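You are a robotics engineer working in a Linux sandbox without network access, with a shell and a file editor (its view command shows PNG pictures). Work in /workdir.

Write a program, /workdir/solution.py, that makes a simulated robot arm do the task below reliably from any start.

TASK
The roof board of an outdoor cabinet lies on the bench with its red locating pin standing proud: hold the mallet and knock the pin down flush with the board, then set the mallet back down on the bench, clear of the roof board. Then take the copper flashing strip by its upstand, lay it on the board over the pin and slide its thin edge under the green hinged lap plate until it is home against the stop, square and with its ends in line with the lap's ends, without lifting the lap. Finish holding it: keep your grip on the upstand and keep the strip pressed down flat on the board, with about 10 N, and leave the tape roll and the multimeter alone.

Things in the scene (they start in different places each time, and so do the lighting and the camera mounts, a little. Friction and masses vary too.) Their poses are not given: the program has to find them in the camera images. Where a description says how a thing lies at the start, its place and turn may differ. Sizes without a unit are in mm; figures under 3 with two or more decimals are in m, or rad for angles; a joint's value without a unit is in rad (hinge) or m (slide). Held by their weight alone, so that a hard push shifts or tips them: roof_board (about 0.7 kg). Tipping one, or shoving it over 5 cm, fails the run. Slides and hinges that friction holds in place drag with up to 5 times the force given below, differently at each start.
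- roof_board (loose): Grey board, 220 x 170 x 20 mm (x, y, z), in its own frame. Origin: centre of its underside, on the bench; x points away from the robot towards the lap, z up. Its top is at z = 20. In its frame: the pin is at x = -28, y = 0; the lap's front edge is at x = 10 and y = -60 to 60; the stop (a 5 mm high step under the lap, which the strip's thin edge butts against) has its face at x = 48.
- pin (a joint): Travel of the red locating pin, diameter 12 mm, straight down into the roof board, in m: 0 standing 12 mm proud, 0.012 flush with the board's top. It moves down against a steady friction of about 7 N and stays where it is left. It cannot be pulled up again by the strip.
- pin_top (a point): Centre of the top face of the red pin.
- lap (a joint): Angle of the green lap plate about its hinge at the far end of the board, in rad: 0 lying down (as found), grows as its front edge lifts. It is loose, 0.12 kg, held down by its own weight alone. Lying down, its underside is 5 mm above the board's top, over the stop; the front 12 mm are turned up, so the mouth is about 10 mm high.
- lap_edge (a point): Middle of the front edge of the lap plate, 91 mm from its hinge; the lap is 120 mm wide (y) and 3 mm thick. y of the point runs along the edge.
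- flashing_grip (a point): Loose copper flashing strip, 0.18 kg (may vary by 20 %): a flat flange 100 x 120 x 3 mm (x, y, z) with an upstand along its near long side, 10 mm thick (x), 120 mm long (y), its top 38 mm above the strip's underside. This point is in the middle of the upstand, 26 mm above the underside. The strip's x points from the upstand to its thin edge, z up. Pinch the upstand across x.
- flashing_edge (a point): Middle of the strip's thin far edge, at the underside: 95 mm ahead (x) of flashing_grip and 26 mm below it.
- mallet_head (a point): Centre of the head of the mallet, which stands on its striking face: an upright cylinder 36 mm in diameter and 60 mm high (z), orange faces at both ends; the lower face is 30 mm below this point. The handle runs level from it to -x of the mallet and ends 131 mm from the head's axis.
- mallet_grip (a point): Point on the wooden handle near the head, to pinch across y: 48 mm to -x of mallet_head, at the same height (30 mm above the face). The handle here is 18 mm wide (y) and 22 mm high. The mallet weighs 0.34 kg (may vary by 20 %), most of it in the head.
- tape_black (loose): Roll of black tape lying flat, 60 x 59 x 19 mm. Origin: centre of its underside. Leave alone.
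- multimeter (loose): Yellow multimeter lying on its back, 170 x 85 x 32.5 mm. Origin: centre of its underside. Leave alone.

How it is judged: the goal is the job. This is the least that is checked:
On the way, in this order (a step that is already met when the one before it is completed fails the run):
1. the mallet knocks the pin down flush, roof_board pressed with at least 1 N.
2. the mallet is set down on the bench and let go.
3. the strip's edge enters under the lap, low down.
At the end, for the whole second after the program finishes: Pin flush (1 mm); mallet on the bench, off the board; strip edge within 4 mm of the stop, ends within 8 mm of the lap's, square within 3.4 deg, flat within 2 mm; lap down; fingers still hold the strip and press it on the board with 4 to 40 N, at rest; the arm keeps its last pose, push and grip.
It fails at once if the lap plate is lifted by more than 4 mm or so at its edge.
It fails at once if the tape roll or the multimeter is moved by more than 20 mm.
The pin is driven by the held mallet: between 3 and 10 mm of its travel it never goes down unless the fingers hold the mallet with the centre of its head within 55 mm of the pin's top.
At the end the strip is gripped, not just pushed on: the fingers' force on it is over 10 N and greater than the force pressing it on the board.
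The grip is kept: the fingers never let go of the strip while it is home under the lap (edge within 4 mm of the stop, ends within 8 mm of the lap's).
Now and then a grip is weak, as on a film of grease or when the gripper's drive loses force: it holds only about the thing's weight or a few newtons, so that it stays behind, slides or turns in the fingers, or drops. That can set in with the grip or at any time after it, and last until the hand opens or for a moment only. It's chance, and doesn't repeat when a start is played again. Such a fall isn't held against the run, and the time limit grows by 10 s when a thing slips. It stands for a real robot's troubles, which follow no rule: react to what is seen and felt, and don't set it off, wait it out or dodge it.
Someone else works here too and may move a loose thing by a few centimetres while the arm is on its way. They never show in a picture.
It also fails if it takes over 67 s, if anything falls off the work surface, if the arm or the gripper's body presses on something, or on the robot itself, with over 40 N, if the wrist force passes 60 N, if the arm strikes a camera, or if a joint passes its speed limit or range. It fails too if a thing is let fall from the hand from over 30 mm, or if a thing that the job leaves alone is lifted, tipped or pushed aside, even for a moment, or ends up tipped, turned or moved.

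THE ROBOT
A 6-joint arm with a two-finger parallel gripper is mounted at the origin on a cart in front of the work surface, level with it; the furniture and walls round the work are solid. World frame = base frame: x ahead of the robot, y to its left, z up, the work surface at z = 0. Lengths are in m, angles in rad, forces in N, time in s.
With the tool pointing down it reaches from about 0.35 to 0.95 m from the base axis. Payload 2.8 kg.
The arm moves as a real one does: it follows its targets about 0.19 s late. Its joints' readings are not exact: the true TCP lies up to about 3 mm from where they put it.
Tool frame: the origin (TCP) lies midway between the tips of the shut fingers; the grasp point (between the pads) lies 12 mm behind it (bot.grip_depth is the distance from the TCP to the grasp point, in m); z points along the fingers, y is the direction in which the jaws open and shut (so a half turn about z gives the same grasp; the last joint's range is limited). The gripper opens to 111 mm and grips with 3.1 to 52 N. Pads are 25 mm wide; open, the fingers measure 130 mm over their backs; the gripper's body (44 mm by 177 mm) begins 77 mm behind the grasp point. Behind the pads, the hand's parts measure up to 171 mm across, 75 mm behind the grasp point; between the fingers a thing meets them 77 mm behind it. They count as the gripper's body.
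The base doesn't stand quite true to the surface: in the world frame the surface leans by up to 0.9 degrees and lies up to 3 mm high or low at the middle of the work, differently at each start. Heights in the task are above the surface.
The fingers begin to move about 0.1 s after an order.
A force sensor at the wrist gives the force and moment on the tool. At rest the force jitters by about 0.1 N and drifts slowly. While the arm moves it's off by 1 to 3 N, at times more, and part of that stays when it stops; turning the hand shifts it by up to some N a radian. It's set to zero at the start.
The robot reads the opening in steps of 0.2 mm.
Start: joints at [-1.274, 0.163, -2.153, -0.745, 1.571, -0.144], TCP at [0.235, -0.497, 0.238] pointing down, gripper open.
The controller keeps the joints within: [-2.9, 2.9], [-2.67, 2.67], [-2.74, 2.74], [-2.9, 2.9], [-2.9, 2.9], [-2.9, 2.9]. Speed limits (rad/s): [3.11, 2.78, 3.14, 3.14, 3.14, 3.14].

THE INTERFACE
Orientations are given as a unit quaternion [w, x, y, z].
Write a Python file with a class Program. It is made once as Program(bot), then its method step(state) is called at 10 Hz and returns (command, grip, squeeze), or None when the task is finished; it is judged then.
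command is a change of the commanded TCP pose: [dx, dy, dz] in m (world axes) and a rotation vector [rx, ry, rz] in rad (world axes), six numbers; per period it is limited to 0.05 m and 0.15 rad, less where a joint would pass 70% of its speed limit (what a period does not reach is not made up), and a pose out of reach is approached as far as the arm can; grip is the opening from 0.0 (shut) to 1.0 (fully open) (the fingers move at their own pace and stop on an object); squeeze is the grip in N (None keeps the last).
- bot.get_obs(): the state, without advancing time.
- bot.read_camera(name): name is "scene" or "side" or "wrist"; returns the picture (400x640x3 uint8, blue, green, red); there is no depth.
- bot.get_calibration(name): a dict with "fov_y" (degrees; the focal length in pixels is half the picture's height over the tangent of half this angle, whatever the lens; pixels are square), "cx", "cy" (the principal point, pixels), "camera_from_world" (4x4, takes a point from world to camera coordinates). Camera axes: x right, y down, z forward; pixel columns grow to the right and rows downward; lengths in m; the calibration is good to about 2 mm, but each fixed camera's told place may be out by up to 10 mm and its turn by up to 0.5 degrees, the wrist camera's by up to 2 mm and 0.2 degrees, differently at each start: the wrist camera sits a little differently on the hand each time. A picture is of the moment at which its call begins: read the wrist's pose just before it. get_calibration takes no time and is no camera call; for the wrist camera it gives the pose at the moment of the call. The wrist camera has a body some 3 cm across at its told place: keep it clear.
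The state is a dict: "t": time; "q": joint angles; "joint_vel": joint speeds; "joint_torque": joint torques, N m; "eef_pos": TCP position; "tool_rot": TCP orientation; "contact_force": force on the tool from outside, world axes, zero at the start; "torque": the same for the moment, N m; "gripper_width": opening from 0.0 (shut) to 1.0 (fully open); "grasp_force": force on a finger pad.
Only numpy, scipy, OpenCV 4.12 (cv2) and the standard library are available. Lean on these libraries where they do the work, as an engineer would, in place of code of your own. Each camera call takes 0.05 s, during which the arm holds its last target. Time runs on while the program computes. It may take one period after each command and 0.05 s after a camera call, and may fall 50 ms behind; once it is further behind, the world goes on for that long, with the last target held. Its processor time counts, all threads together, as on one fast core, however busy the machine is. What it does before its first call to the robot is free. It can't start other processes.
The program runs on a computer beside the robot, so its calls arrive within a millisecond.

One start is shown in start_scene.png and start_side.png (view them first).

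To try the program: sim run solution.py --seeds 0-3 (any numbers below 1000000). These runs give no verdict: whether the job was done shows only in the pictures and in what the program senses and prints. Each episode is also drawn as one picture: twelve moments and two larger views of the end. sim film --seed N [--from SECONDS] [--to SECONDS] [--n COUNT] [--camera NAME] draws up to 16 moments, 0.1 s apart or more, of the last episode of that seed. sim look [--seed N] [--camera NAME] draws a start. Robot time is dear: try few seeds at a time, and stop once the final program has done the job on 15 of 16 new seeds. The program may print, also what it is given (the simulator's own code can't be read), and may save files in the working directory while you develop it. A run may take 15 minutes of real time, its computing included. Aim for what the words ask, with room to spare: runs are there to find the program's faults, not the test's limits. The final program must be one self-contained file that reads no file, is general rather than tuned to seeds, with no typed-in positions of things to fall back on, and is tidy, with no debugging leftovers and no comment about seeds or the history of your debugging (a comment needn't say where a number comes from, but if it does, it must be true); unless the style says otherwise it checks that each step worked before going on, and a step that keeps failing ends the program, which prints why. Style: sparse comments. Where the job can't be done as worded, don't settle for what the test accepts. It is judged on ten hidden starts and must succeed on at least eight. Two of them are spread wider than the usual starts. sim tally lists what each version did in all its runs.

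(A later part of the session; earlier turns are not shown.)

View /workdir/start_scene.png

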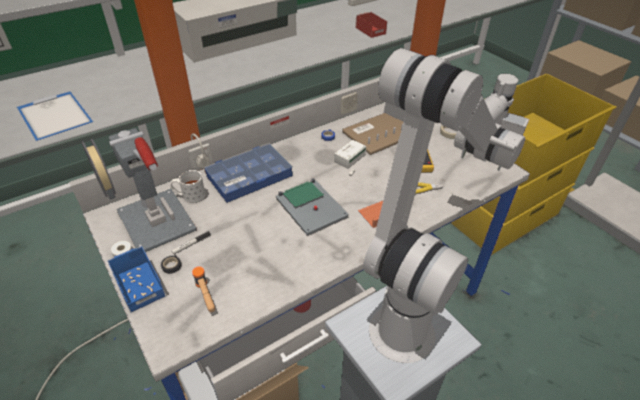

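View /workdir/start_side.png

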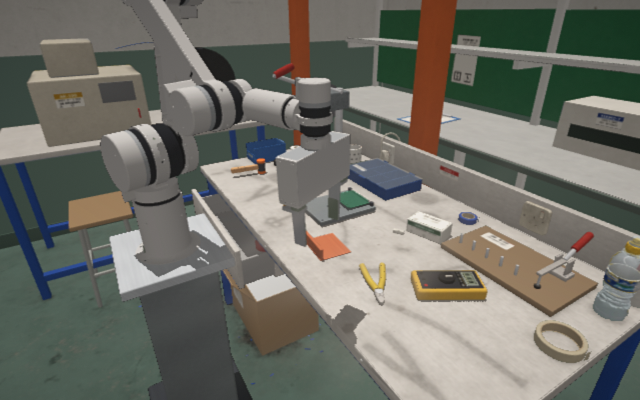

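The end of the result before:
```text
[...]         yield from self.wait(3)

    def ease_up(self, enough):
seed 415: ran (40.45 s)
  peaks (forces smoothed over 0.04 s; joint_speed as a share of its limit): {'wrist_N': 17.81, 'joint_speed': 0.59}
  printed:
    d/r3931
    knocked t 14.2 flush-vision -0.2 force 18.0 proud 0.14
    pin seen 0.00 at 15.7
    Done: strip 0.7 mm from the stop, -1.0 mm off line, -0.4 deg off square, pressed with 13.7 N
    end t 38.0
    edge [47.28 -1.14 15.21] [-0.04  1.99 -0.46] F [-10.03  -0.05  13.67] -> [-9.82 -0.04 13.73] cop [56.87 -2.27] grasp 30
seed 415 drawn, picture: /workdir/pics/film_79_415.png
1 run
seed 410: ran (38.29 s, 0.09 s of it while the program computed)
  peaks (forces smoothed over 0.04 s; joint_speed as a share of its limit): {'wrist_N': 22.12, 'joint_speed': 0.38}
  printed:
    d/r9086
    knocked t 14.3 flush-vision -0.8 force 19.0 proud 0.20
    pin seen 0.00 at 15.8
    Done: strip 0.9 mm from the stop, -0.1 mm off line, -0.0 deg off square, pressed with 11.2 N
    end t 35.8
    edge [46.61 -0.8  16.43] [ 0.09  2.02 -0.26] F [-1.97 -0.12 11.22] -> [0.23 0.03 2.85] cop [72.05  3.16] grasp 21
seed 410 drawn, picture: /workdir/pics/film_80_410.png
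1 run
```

```bash
cd /workdir && python3 -m pyflakes solution.py; wc -l solution.py; sim run solution.py --seeds 500-507 2>&1 | tail -60
```

```text
961 solution.py
seed 500: ran (50.94 s, 0.09 s of it while the program computed)
  peaks (forces smoothed over 0.04 s; joint_speed as a share of its limit): {'wrist_N': 23.37, 'joint_speed': 0.33}; upsets: ['mallet was moved 22 mm at 4.0 s']
  printed:
    39.3 s: the fingers slid down the upstand
    Done: strip 0.7 mm from the stop, -0.3 mm off line, -0.5 deg off square, pressed with 11.1 N
seed 501: ran (38.3 s)
  peaks (forces smoothed over 0.04 s; joint_speed as a share of its limit): {'wrist_N': 23.2, 'joint_speed': 0.38}
  printed:
    Done: strip 1.8 mm from the stop, -0.3 mm off line, -0.0 deg off square, pressed with 13.9 N
seed 502: ran (40.35 s)
  peaks (forces smoothed over 0.04 s; joint_speed as a share of its limit): {'wrist_N': 20.17, 'joint_speed': 0.59}; upsets: ['mallet was moved 20 mm at 3.8 s']
  printed:
    Done: strip 1.7 mm from the stop, -1.4 mm off line, -0.3 deg off square, pressed with 12.3 N
seed 503: ran (36.86 s, 0.11 s of it while the program computed)
  peaks (forces smoothed over 0.04 s; joint_speed as a share of its limit): {'wrist_N': 21.25, 'joint_speed': 0.36}
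  printed:
    Done: strip 0.9 mm from the stop, 0.2 mm off line, -0.1 deg off square, pressed with 10.5 N
seed 504: ran (38.8 s)
  peaks (forces smoothed over 0.04 s; joint_speed as a share of its limit): {'wrist_N': 20.69, 'joint_speed': 0.35}
  printed:
    Done: strip 0.9 mm from the stop, -0.4 mm off line, -0.5 deg off square, pressed with 11.6 N
seed 505: ran (38.1 s)
  peaks (forces smoothed over 0.04 s; joint_speed as a share of its limit): {'wrist_N': 16.89, 'joint_speed': 0.55}
  printed:
    Done: strip 0.5 mm from the stop, 0.0 mm off line, -0.0 deg off square, pressed with 9.7 N
seed 506: ran (41.67 s, 0.07 s of it while the program computed)
  peaks (forces smoothed over 0.04 s; joint_speed as a share of its limit): {'wrist_N': 23.14, 'joint_speed': 0.59}; upsets: ['mallet was moved 34 mm at 3.5 s']
  printed:
    Done: strip 1.2 mm from the stop, -0.1 mm off line, -0.1 deg off square, pressed with 10.3 N
seed 507: ran (40.95 s)
  peaks (forces smoothed over 0.04 s; joint_speed as a share of its limit): {'wrist_N': 28.45, 'joint_speed': 0.33}
  printed:
    Done: strip 1.1 mm from the stop, 0.5 mm off line, 0.0 deg off square, pressed with 12.2 N
seed 500 drawn, picture: /workdir/pics/film_88_500.png
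seed 501 drawn, picture: /workdir/pics/film_88_501.png
seed 502 drawn, picture: /workdir/pics/film_88_502.png
seed 503 drawn, picture: /workdir/pics/film_88_503.png
seed 504 drawn, picture: /workdir/pics/film_88_504.png
seed 505 drawn, picture: /workdir/pics/film_88_505.png
seed 506 drawn, picture: /workdir/pics/film_88_506.png
seed 507 drawn, picture: /workdir/pics/film_88_507.png
8 run
```

```bash
cd /workdir && sim run solution.py --seeds 508-515 2>&1 | tail -60
```

View /workdir/pics/film_88_500.png

```text
      File "/workdir/solution.py", line 939, in fit_strip
        yield from self.press_home()
      File "/workdir/solution.py", line 884, in press_home
        yield from self.lower_heel()
      File "/workdir/solution.py", line 870, in lower_heel
        yield from self.nudge(shift=np.array([forward, 0, -0.22 if self.heel_height > 2 * MM else -0.12]) * MM)
      File "/workdir/solution.py", line 790, in nudge
        self.feel_grip()
        ~~~~~~~~~~~~~~^^
      File "/workdir/solution.py", line 562, in feel_grip
        raise Setback(f"the grip on the {self.holding} gave way")
    program.Setback: the grip on the strip gave way
    
    During handling of the above exception, another exception occurred:
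    
    Traceback (most recent call last):
      File "/workdir/solution.py", line 347, in step
        return next(self.script, None)
      File "/workdir/solution.py", line 961, in job
        yield from self.fit_strip()
      File "/workdir/solution.py", line 943, in fit_strip
        yield from self.regrip_strip()
      File "/workdir/solution.py", line 924, in regrip_strip
        yield from self.ease_up(lambda: self.tool[2, 3] > clear)
      File "/workdir/solution.py", line 878, in ease_up
        yield from self.nudge(shift=UP * 0.25 * MM)
      File "/workdir/solution.py", line 790, in nudge
        self.feel_grip()
        ~~~~~~~~~~~~~~^^
      File "/workdir/solution.py", line 562, in feel_grip
        raise Setback(f"the grip on the {self.holding} gave way")
    program.Setback: the grip on the strip gave way
    33.4 s: the grip on the strip gave way
seed 512: ran (47.05 s)
  peaks (forces smoothed over 0.04 s; joint_speed as a share of its limit): {'wrist_N': 17.49, 'joint_speed': 0.4}
  printed:
    36.5 s: the fingers slid down the upstand
    Done: strip -0.1 mm from the stop, -0.4 mm off line, -0.4 deg off square, pressed with 12.6 N
seed 513: ran (49.96 s, 0.41 s of it while the program computed)
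  peaks (forces smoothed over 0.04 s; joint_speed as a share of its limit): {'wrist_N': 17.62, 'joint_speed': 0.58}; upsets: ['mallet was moved 31 mm at 3.8 s']
  printed:
    28.8 s: the grip on the strip gave way
    Done: strip 1.5 mm from the stop, 0.2 mm off line, 0.0 deg off square, pressed with 12.0 N
seed 514: ran (40.16 s, 0.06 s of it while the program computed)
  peaks (forces smoothed over 0.04 s; joint_speed as a share of its limit): {'wrist_N': 19.73, 'joint_speed': 0.52}
  printed:
    Done: strip 1.8 mm from the stop, -0.0 mm off line, -0.2 deg off square, pressed with 12.7 N
seed 515: ran (42.65 s, 0.1 s of it while the program computed)
  peaks (forces smoothed over 0.04 s; joint_speed as a share of its limit): {'wrist_N': 17.42, 'joint_speed': 0.39}
  printed:
    Done: strip 2.7 mm from the stop, 0.6 mm off line, 0.2 deg off square, pressed with 8.4 N
seed 508 drawn, picture: /workdir/pics/film_96_508.png
seed 509 drawn, picture: /workdir/pics/film_96_509.png
seed 510 drawn, picture: /workdir/pics/film_96_510.png
seed 511 drawn, picture: /workdir/pics/film_96_511.png
seed 512 drawn, picture: /workdir/pics/film_96_512.png
seed 513 drawn, picture: /workdir/pics/film_96_513.png
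seed 514 drawn, picture: /workdir/pics/film_96_514.png
seed 515 drawn, picture: /workdir/pics/film_96_515.png
8 run
```

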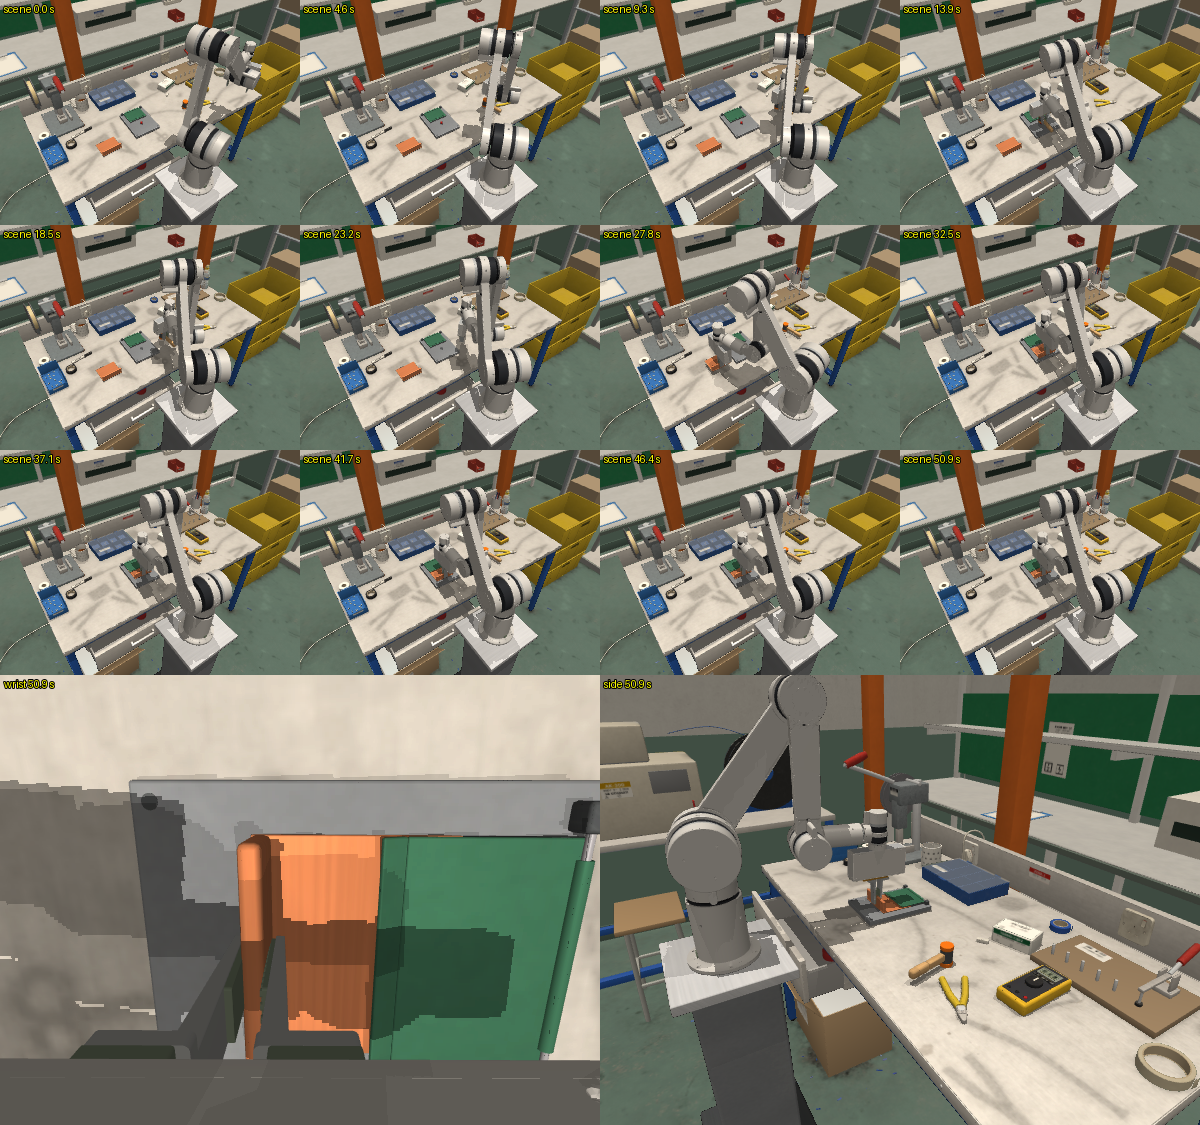

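```bash
cd /workdir && sim tally | tail -30; sed -n 325,360p solution.py; sed -n 545,961p solution.py
```

```text
versions 1-16: 38 runs
version 17, run.py: 4 runs, on seeds 104-107; peak wrist force 21 N, highest fall 0 mm, largest shift of a thing to be left alone 0 mm
version 18, run.py: 1 runs, on seeds 3; peak wrist force 22 N, highest fall 0 mm, largest shift of a thing to be left alone 0 mm
version 19, run.py: 1 runs, on seeds 1; peak wrist force 27 N, highest fall 0 mm, largest shift of a thing to be left alone 0 mm
version 20, run.py: 6 runs, on seeds 200-205; peak wrist force 62 N, highest fall 1 mm, largest shift of a thing to be left alone 0 mm
version 21, run.py: 2 runs, on seeds 202,205; peak wrist force 27 N, highest fall 1 mm, largest shift of a thing to be left alone 0 mm
version 22, solution.py: 6 runs, on seeds 300-305; peak wrist force 47 N, highest fall 3 mm, largest shift of a thing to be left alone 0 mm
version 23, run.py: 1 runs, on seeds 301; peak wrist force 26 N, highest fall 0 mm, largest shift of a thing to be left alone 0 mm
version 24, run.py: 2 runs, on seeds 301,410; peak wrist force 23 N, highest fall 0 mm, largest shift of a thing to be left alone 0 mm
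version 25, solution.py: 16 runs, on seeds 400-415; peak wrist force 25 N, highest fall 0 mm, largest shift of a thing to be left alone 0 mm
version 26, run.py: 1 runs, on seeds 415; peak wrist force 18 N, highest fall 0 mm, largest shift of a thing to be left alone 0 mm
version 27, run.py: 2 runs, on seeds 410,415; peak wrist force 22 N, highest fall 0 mm, largest shift of a thing to be left alone 0 mm
version 28, solution.py as it stands: 16 runs, on seeds 500-515; peak wrist force 28 N, highest fall 2 mm, largest shift of a thing to be left alone 0 mm
class Program:
    POSTURES = {"board": [BOARD], "mallet": [MALLET, TOPPLED], "strip": [STRIP]}

    def __init__(self, bot):
        self.bot = bot
        self.pads = np.array([0, 0, -bot.grip_depth])
        self.state = bot.get_obs()
        self.target = tool_pose(self.state)
        self.grip, self.squeeze = 0.0, FIRM
        self.gains = self.view = None
        self.seen = {}
        self.holding = None  # name of the thing in the hand
        self.in_hand = None  # its pose in the tool frame
        self.zero = (np.zeros(3), np.zeros(3))
        self.board_lost = False
        self.flush_z = self.deck_z = None  # the board's top, as felt with the mallet and with the strip
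        self.pin_proud = PIN_PROUD
        self.script = self.job()

    def step(self, state):
        self.state = state
        try:
            return next(self.script, None)
        except Failure as why:
            print(f"Giving up: {why}")
            return None

    # Motion and force

    @property
    def tool(self):
        return tool_pose(self.state)

    @property
    def force(self):
        return np.array(self.state["contact_force"]) - self.zero[0]
                continue
            if not near(self.grasp_pose(name), self.tool, 2 * MM, 2 * DEG):
                yield from self.move(self.grasp_pose(name), guard=10.0)
            break
        else:
            raise Failure(f"cannot get the fingers round the {name}")
        yield from self.close(FIRM)
        held = inv(self.tool) @ self.seen[name].pose
        across = held[:3, 0 if name == "strip" else 1]
        squared = np.cross(across, (0, np.sign(across[1]), 0))  # the pads square the thing up
        self.holding, self.in_hand = name, turned(held, squared, self.pads)
        self.check_grip(self.look(), update=True)
        yield from self.move(shifted(self.target, UP * LOW))
        self.check_grip(self.look(), 6 * MM, 6 * DEG, update=True)

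    def feel_grip(self, share=0.45):
        if self.state["gripper_width"] * OPENING < 5 * MM or self.state["grasp_force"] < share * self.squeeze:
            raise Setback(f"the grip on the {self.holding} gave way")

    def check_grip(self, view, distance=8 * MM, angle=8 * DEG, update=False):
        """Pose of the held thing in a view; raises if it has shifted far in the fingers."""
        self.feel_grip()
        model = self.seen[self.holding].model
        expected = view.tool @ self.in_hand
        seen = view.track(model, expected, PINCHED[self.holding], lap_mask(view) if model is STRIP else None)
        if seen.score < 0.6 or not near(seen.pose, expected, distance, angle):
            raise Setback(f"the {self.holding} slipped in the fingers")
        self.seen[self.holding] = seen
        if update:
            self.in_hand = inv(view.tool) @ seen.pose
        return seen.pose

    def carry(self, goal):
        """Bring the held thing over its goal, never higher than it has to be."""
        model = self.seen[self.holding].model

        def lifted(tool):
            T = tool @ self.in_hand
            height = np.interp(self.clearance(model, T), (0.04, 0.08), (HIGH, LOW))
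            return shifted(tool, UP * (self.board[2, 3] + height - apply(T, np.vstack(model.parts))[:, 2].min()))

        first = lifted(self.target)
        steps = list(self.path(first)) if first[2, 3] > self.target[2, 3] + 8 * MM else []
        steps += [lifted(T) for T in self.path(goal @ inv(self.in_hand), speed=0.35)]
        for i, T in enumerate(steps + steps[-1:] * 2):
            yield from self.tick(T)
            self.feel_grip()
            if i > 4 and self.resistance(T) > 15:
                raise Setback(f"the {self.holding} ran into something")
            if i % 3 == 2:
                self.check_grip(self.look())
        yield from self.settle()

    def bring_to_board(self, place):
        """Carry the held thing over place(), which depends on where the board is, and return that pose."""
        for _ in range(4):
            goal = place()
            yield from self.carry(goal)
            view = self.look()
            held = self.check_grip(view, update=True)
            view.hidden |= view.draw(self.seen[self.holding].model.parts, held)
            if not self.spot("board", view):
                self.board_lost = True
                raise Setback("the board is not where it was")
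            if near(place(), goal, 8 * MM, 5 * DEG):
                return place()
        raise Setback("the board keeps moving")

    def drop_height(self, model, T, margin=0.0):
        """The gap under a thing, and the point of it that would land first."""
        points = apply(T, np.vstack(model.parts))
        if model is STRIP:
            points = np.vstack([(points + other) / 2 for other in points])
        gaps = points[:, 2] - self.board[2, 3] - self.relief(points, margin)
        return gaps.min(), points[gaps.argmin()]

    def lower_slipped(self):
        """Lower a thing that may have turned in the fingers until it lands, and right it."""
        model, earlier = self.seen[self.holding].model, self.view
        for view in (self.look(), earlier):
            held, pads = view.tool @ self.in_hand, apply(view.tool, self.pads)
            dark = view.colour((0, 0, 0), (180, 90, 60)) & ~model.mask(view)
            guesses = (turned(held, held[:3, :3] @ swing * DEG, pads) for swing in SWINGS[self.holding])
            seen = max((view.track(model, T, PINCHED[self.holding], dark) for T in guesses),
                       key=lambda s: s.score - 4 * norm(apply(s.pose @ model.grasp, self.pads) - pads))
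            sure = seen.score > 0.68
            if sure:
                self.in_hand = inv(view.tool) @ seen.pose
                break
        gap, _ = self.drop_height(model, self.tool @ self.in_hand)
        yield from self.touch_down(gap - (2 if sure else 20) * MM, step=1 * MM)
        T = self.tool @ self.in_hand
        if sure and tilt(T) > 25 * DEG:
            # Hinged loosely in the pads, it is rocked back about the corner that it stands on.
            self.squeeze = 5.0
            start, corner = self.tool, self.drop_height(model, T)[1]
            pads = apply(start, self.pads)
            for share in (0.35, 0.7):
                rocked = turned(level(pads), np.cross(T[:3, 2], UP) / np.sin(tilt(T)) * tilt(T) * share, corner)
                yield from self.move(shifted(start, rocked[:3, 3] - pads), speed=0.08, settle=share > 0.5, guard=12.0)

    def release(self):
        self.grip = WIDE
        yield from self.wait(4)
        self.holding = None

    # The pin

    def knock(self):
        model = self.seen["mallet"].model
        spot = np.array([-8, 0, 0] if model is MALLET else [0, 20, 0]) * MM  # the part of the head that strikes
        side = np.sign(apply(inv(self.board), self.tool[:3, 3])[1]) or 1

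        def striking_pose():
            poses = [self.board @ level((PIN_X, 0, BOARD_TOP), -side * yaw * DEG) @ pitched(-0.5 * DEG) @ level(-spot)
                     for yaw in (0, 40, 65, 90)]
            return first_in_reach(poses, lambda T: spare_reach(T @ inv(self.in_hand)))

        aim = yield from self.bring_to_board(striking_pose)

        def face_at(z):
            return shifted(aim, UP * (z - apply(aim, spot)[2])) @ inv(self.in_hand)

        def face_height():
            return apply(self.tool @ self.in_hand, spot)[2]

        def follow_mallet():
            view = self.look()
            T = self.check_grip(view, 5 * MM, 7 * DEG)
            if not near(T, view.tool @ self.in_hand, 1.2 * MM, 1.2 * DEG):
                self.in_hand = inv(view.tool) @ T
            if tilt(aim @ inv(self.in_hand)) > 15 * DEG:
                raise Setback("the mallet has turned in the fingers")

        if self.flush_z is None:
            if not (yield from self.land(face_at(self.board[2, 3] + BOARD_TOP + PIN_PROUD), 8 * MM)):
                raise Setback("the mallet did not meet the pin")
            self.flush_z = face_height() - PIN_PROUD
        else:
            yield from self.move(face_at(self.flush_z + self.pin_proud + 4 * MM))
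            self.tare()

        sag, friction = 1 * MM, 7.0
        for _ in range(8):
            for T in self.path(face_at(self.flush_z + self.pin_proud + 10 * MM)):
                yield from self.tick(T)
                self.feel_grip()
            depth = self.flush_z + max(self.pin_proud - 4 * MM, 1.2 * MM) - sag
            for _ in range(6):
                yield from self.tick(face_at(depth))
                self.feel_grip()
                friction = max(friction, self.force[2])
                if norm(self.force) > 48:
                    break
            sag = np.clip(self.tool[2, 3] - self.target[2, 3], 0, 3.5 * MM)
            follow_mallet()
            self.pin_proud = np.clip(face_height() - self.flush_z, 0.5 * MM, self.pin_proud)
            if self.pin_proud < 2.5 * MM:
                break
        else:
            raise Setback("the pin is not going down")

        # The last blow follows through slowly, so that the face does not slam into the board.
        for i in range(25):
            proud = face_height() - self.flush_z
            if self.force[2] > 45 or proud < -2 * MM or (proud < 0.7 * MM and self.force[2] > friction + 5):
                break
            yield from self.tick(shifted(self.target, -UP * (0.45 if friction < 22 else 0.3) * MM))
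            self.feel_grip()
            if i % 4 == 3:
                follow_mallet()

    def inspect_pin(self):
        yield from self.carry(self.board @ level((PIN_X, -0.06, 0)))
        return self.look().pin_height(self.board)

    def put_mallet_back(self, place):
        model = self.seen["mallet"].model
        outward = (place[:3, 3] - self.board[:3, 3]) * (1, 1, 0)
        while self.clearance(model, place) < 30 * MM:
            place = shifted(place, outward / norm(outward) * 5 * MM)
        yield from self.carry(place)
        self.check_grip(self.look(), update=True)
        yield from self.land(place @ inv(self.in_hand), 6 * MM)
        yield from self.tick(self.tool)
        yield from self.release()

    def drive_pin(self):
        place = None
        for _ in range(5):
            try:
                yield from self.pick("mallet")
                if place is None:
                    place = shifted(levelled(self.seen["mallet"].pose), -UP * LOW)
                rounds = 0
                while self.pin_proud > 0:
                    rounds += 1
                    if rounds > 3:
                        raise Failure("the pin will not go flush")
                    yield from self.knock()
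                    height = yield from self.inspect_pin()
                    if height < 1 * MM:
                        self.pin_proud = 0.0
                    else:
                        self.flush_z = max(self.flush_z - min(height, 1.5 * MM), self.board[2, 3] + BOARD_TOP - 3 * MM)
                        self.pin_proud = height
                yield from self.put_mallet_back(place)
            except Setback as why:
                yield from self.recover(why)
            if self.pin_proud == 0:
                if not self.spot("mallet", self.look()):
                    yield from self.survey(["mallet"])
                if self.clearance(*self.seen["mallet"][:2]) > 8 * MM:
                    return
        raise Failure("could not get the pin flush and the mallet back on the bench")

    # The flashing

    def strip_pose(self, x):
        """The strip with its edge at x on the board, more nose down at first and where the arm's reach demands it."""
        rake = np.interp(x, (LAP_X, STOP_X - 10 * MM), (RAKE + 1.5 * DEG, RAKE))
        poses = [self.board @ level((x, 0, BOARD_TOP)) @ pitched(rake + more) @ level(-EDGE)
                 for more in np.arange(0, 14, 0.1) * DEG]
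        return first_in_reach(poses, lambda T: spare_reach(T @ inv(self.in_hand)))

    @property
    def drag(self):
        """Resistance to sliding, beyond about what friction on the board explains."""
        return -self.force @ self.board[:3, 0] - 0.2 * self.force[2]

    @property
    def heel_height(self):
        return (self.tool @ self.in_hand)[2, 3] - self.deck_z

    def centre_of_pressure(self):
        strip, force = self.tool @ self.in_hand, self.force
        moment = self.state["torque"] - self.zero[1] + np.cross(apply(self.tool, SENSOR) - strip[:3, 3], force)
        x, y, _ = moment @ strip[:3, :3] / max(force[2], 2.0)
        return np.clip((-y, x, 0), (-5 * MM, -0.06, 0), (0.095, 0.06, 0))

    def nudge(self, shift=(0, 0, 0), turn=(0, 0, 0), about=EDGE):
        """One period's move of the laid strip, in the board's axes."""
        axes = self.board[:3, :3]
        pivot = apply(self.target @ self.in_hand, about)
        yield from self.tick(shifted(turned(self.target, axes @ turn, pivot), axes @ shift))
        self.feel_grip()
        if self.heel_height < -3 * MM:
            raise Setback("the fingers slid down the upstand")

    def edge_pose(self):
        return inv(self.board) @ self.tool @ self.in_hand @ level(EDGE)

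    def sight_edge(self):
        """Pose of the laid strip's thin edge in the board's frame, both taken from one picture."""
        view = self.look()
        lap = cv2.dilate(lap_mask(view), np.ones((7, 7)))
        strip = view.track(STRIP, view.tool @ self.in_hand, LAID, lap)
        board = view.track(BOARD, self.board, LAID)
        if min(strip.score, board.score) < 0.55:
            raise Setback("cannot see the strip and the lap")
        self.seen.update(strip=strip, board=board)
        self.in_hand = inv(view.tool) @ strip.pose
        return inv(self.board) @ strip.pose @ level(EDGE)

    def lay_strip(self):
        place = yield from self.bring_to_board(lambda: self.strip_pose(LAY_X))
        self.squeeze = YIELDING
        if not (yield from self.land(place @ inv(self.in_hand), 9 * MM)):
            raise Setback("the strip did not meet the board")
        self.check_grip(self.look(), 4 * MM, 4 * DEG)
        self.deck_z = apply(self.tool @ self.in_hand, EDGE)[2]
        if abs(self.deck_z - self.board[2, 3] - BOARD_TOP) > 4.5 * MM:
            raise Setback("the strip landed on something else")
        # Roll until the edge bears along its length and not on one corner.
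        yield from self.wait(2)
        for _ in range(20):
            centre = self.centre_of_pressure()
            if self.force[2] < 3:
                yield from self.nudge(shift=-UP * 0.15 * MM)
            elif abs(centre[1]) > 0.033:
                yield from self.nudge(turn=(np.sign(centre[1]) * 0.1 * DEG, 0, 0), about=centre)
            else:
                break

    def advance(self, distance):
        """One period of sliding the edge forward, steering it on to the lap's centre line."""
        edge = self.edge_pose()
        aimed = inv(self.board) @ self.target @ self.in_hand @ level(EDGE)
        rake = tilt(self.strip_pose(aimed[0, 3] + distance)) + aimed[2, 0]
        overshoot = np.clip(-0.8 * edge[1, 3], -2.5 * MM, 2.5 * MM)  # against the joints' stiction
        sideways = np.clip(overshoot - aimed[1, 3], -1.2 * MM, 1.2 * MM)
        yield from self.nudge((distance, sideways, 0.2 * MM * (self.force[2] > 9.5)),
                              (0, np.clip(rake, -0.8 * DEG, 0.8 * DEG), -0.4 * heading(aimed)))
        if self.drag > 22:
            raise Setback("the strip is jammed")

    def slide_home(self):
        drags = []
        for x, step in ((STOP_X - 18 * MM, 2.5 * MM), (STOP_X - 5.5 * MM, 1.3 * MM)):
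            edge = self.sight_edge()
            if abs(edge[1, 3]) > 15 * MM or abs(heading(edge)) > 8 * DEG:
                raise Setback("the strip is not lined up with the lap")
            for _ in range(25):
                if self.edge_pose()[0, 3] > x:
                    break
                yield from self.advance(step)
                drags.append(self.drag)
        sliding = np.median(drags[-6:]) if drags else 1.0
        for _ in range(30):
            yield from self.advance(0.35 * MM)
            x = self.edge_pose()[0, 3]
            if x > STOP_X + 2 * MM or (x > STOP_X - 2.5 * MM and self.drag > max(sliding, 0) + 1.6):
                break
        lead = (self.tool[:3, 3] - self.target[:3, 3]) @ self.board[:3, :3]
        yield from self.nudge(shift=(np.clip(lead[0], -2 * MM, 0) - 0.5 * MM, 0.5 * lead[1], 0))

    def lower_heel(self):
        self.squeeze = LIGHT
        yield from self.wait(2)
        lead = 0.0  # flattening pushes the edge on, so the hand gives and takes to keep it lightly on the stop
        for _ in range(110):
            if self.force[2] > 11 or (self.force[2] > 6 and self.centre_of_pressure()[0] < 0.07):
                break
            forward = np.clip(np.interp(self.drag, (0.5, 1.5, 3, 4), (0.08, 0, 0, -0.15)), -0.8 - lead, 0.6 - lead)
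            lead += forward
            yield from self.nudge(shift=np.array([forward, 0, -0.22 if self.heel_height > 2 * MM else -0.12]) * MM)
        yield from self.nudge(shift=UP * np.clip(self.tool[2, 3] - self.target[2, 3], -1 * MM, 0.5 * MM))
        yield from self.wait(3)

    def ease_up(self, enough):
        for _ in range(70):
            if enough():
                break
            yield from self.nudge(shift=UP * 0.25 * MM)
        yield from self.nudge(shift=UP * (self.tool[2, 3] - self.target[2, 3]))

    def press_home(self):
        """The joints stick too much to meter the press, so it is trimmed with the squeeze, which loads the edge."""
        for _ in range(3):
            yield from self.lower_heel()
            flat_z = self.tool[2, 3]
            if self.force[2] > PRESS + 2.5:
                yield from self.ease_up(lambda: self.force[2] < PRESS + 2.5)
            for _ in range(5):
                self.squeeze = np.clip(self.squeeze + 3.5 * (PRESS - self.force[2]), 3 * PRESS, FIRM)
                yield from self.wait(2)
            self.feel_grip(0.7)
            heel_gap = self.tool[2, 3] - flat_z
            if PRESS - 3 < self.force[2] < PRESS + 5 and heel_gap < 0.8 * MM:
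                break
        edge = self.sight_edge()
        if not PRESS - 4 < self.force[2] < PRESS + 7 or heel_gap > 1.4 * MM:
            raise Setback("the strip does not settle flat under the press")
        if abs(edge[0, 3] - STOP_X) > 3.3 * MM or abs(edge[1, 3]) > 5.5 * MM or abs(heading(edge)) > 2.2 * DEG:
            raise Setback("the strip is not home")
        print(f"Done: strip {(STOP_X - edge[0, 3]) / MM:.1f} mm from the stop, {edge[1, 3] / MM:.1f} mm off line, "
              f"{heading(edge) / DEG:.1f} deg off square, pressed with {self.force[2]:.1f} N")

    def regrip_strip(self):
        """Draw the strip back from the stop, still gripped and no higher, then take it afresh."""
        x = min(self.edge_pose()[0, 3], STOP_X - 24 * MM)
        place = self.strip_pose(x)
        for _ in range(3):
            edge = self.edge_pose()
            if edge[0, 3] < STOP_X - 12 * MM:
                break
            rake = max(tilt(place) + edge[2, 0], 0)
            back = turned(self.tool, self.board[:3, 1] * rake, apply(self.tool @ self.in_hand, EDGE))
            yield from self.move(shifted(back, self.board[:3, 0] * (x - edge[0, 3])), speed=0.05, guard=35)
        else:
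            raise Failure("cannot draw the strip back from the stop")
        self.grip = 0.25
        yield from self.wait(4)
        self.target = self.tool
        yield from self.move(shifted(self.tool, UP * (self.deck_z + STRIP.grasp[2, 3] - self.tool[2, 3])))
        strip = self.tool @ self.in_hand
        self.in_hand = inv(self.tool) @ shifted(strip, UP * (self.deck_z - strip[2, 3]))
        yield from self.close(YIELDING)
        clear = self.tool[2, 3] + 1 * MM + EDGE[0] * (tilt(place) - RAKE)
        yield from self.ease_up(lambda: self.tool[2, 3] > clear)

    def fit_strip(self):
        for _ in range(4):
            try:
                yield from self.pick("strip")
                yield from self.lay_strip()
                break
            except Setback as why:
                yield from self.recover(why)
        else:
            raise Failure("could not lay the strip on the board")
        for _ in range(4):
            try:
                yield from self.slide_home()
                yield from self.press_home()
                return
            except Setback as why:
                print(f"{self.state['t']:.1f} s: {why}")
                yield from self.regrip_strip()
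        raise Failure("could not get the strip home")

    def recover(self, why):
        print(f"{self.state['t']:.1f} s: {why}")
        yield from self.halt()
        if self.state["gripper_width"] * OPENING > 5 * MM:
            yield from self.lower_slipped()
        self.seen[self.holding] = self.seen[self.holding]._replace(pose=levelled(self.tool @ self.in_hand))
        yield from self.release()
        self.target = self.tool
        if self.board_lost:
            yield from self.survey(["board"])
            self.board_lost = False

    def job(self):
        yield from self.survey(list(self.POSTURES))
        yield from self.drive_pin()
        yield from self.fit_strip()
```

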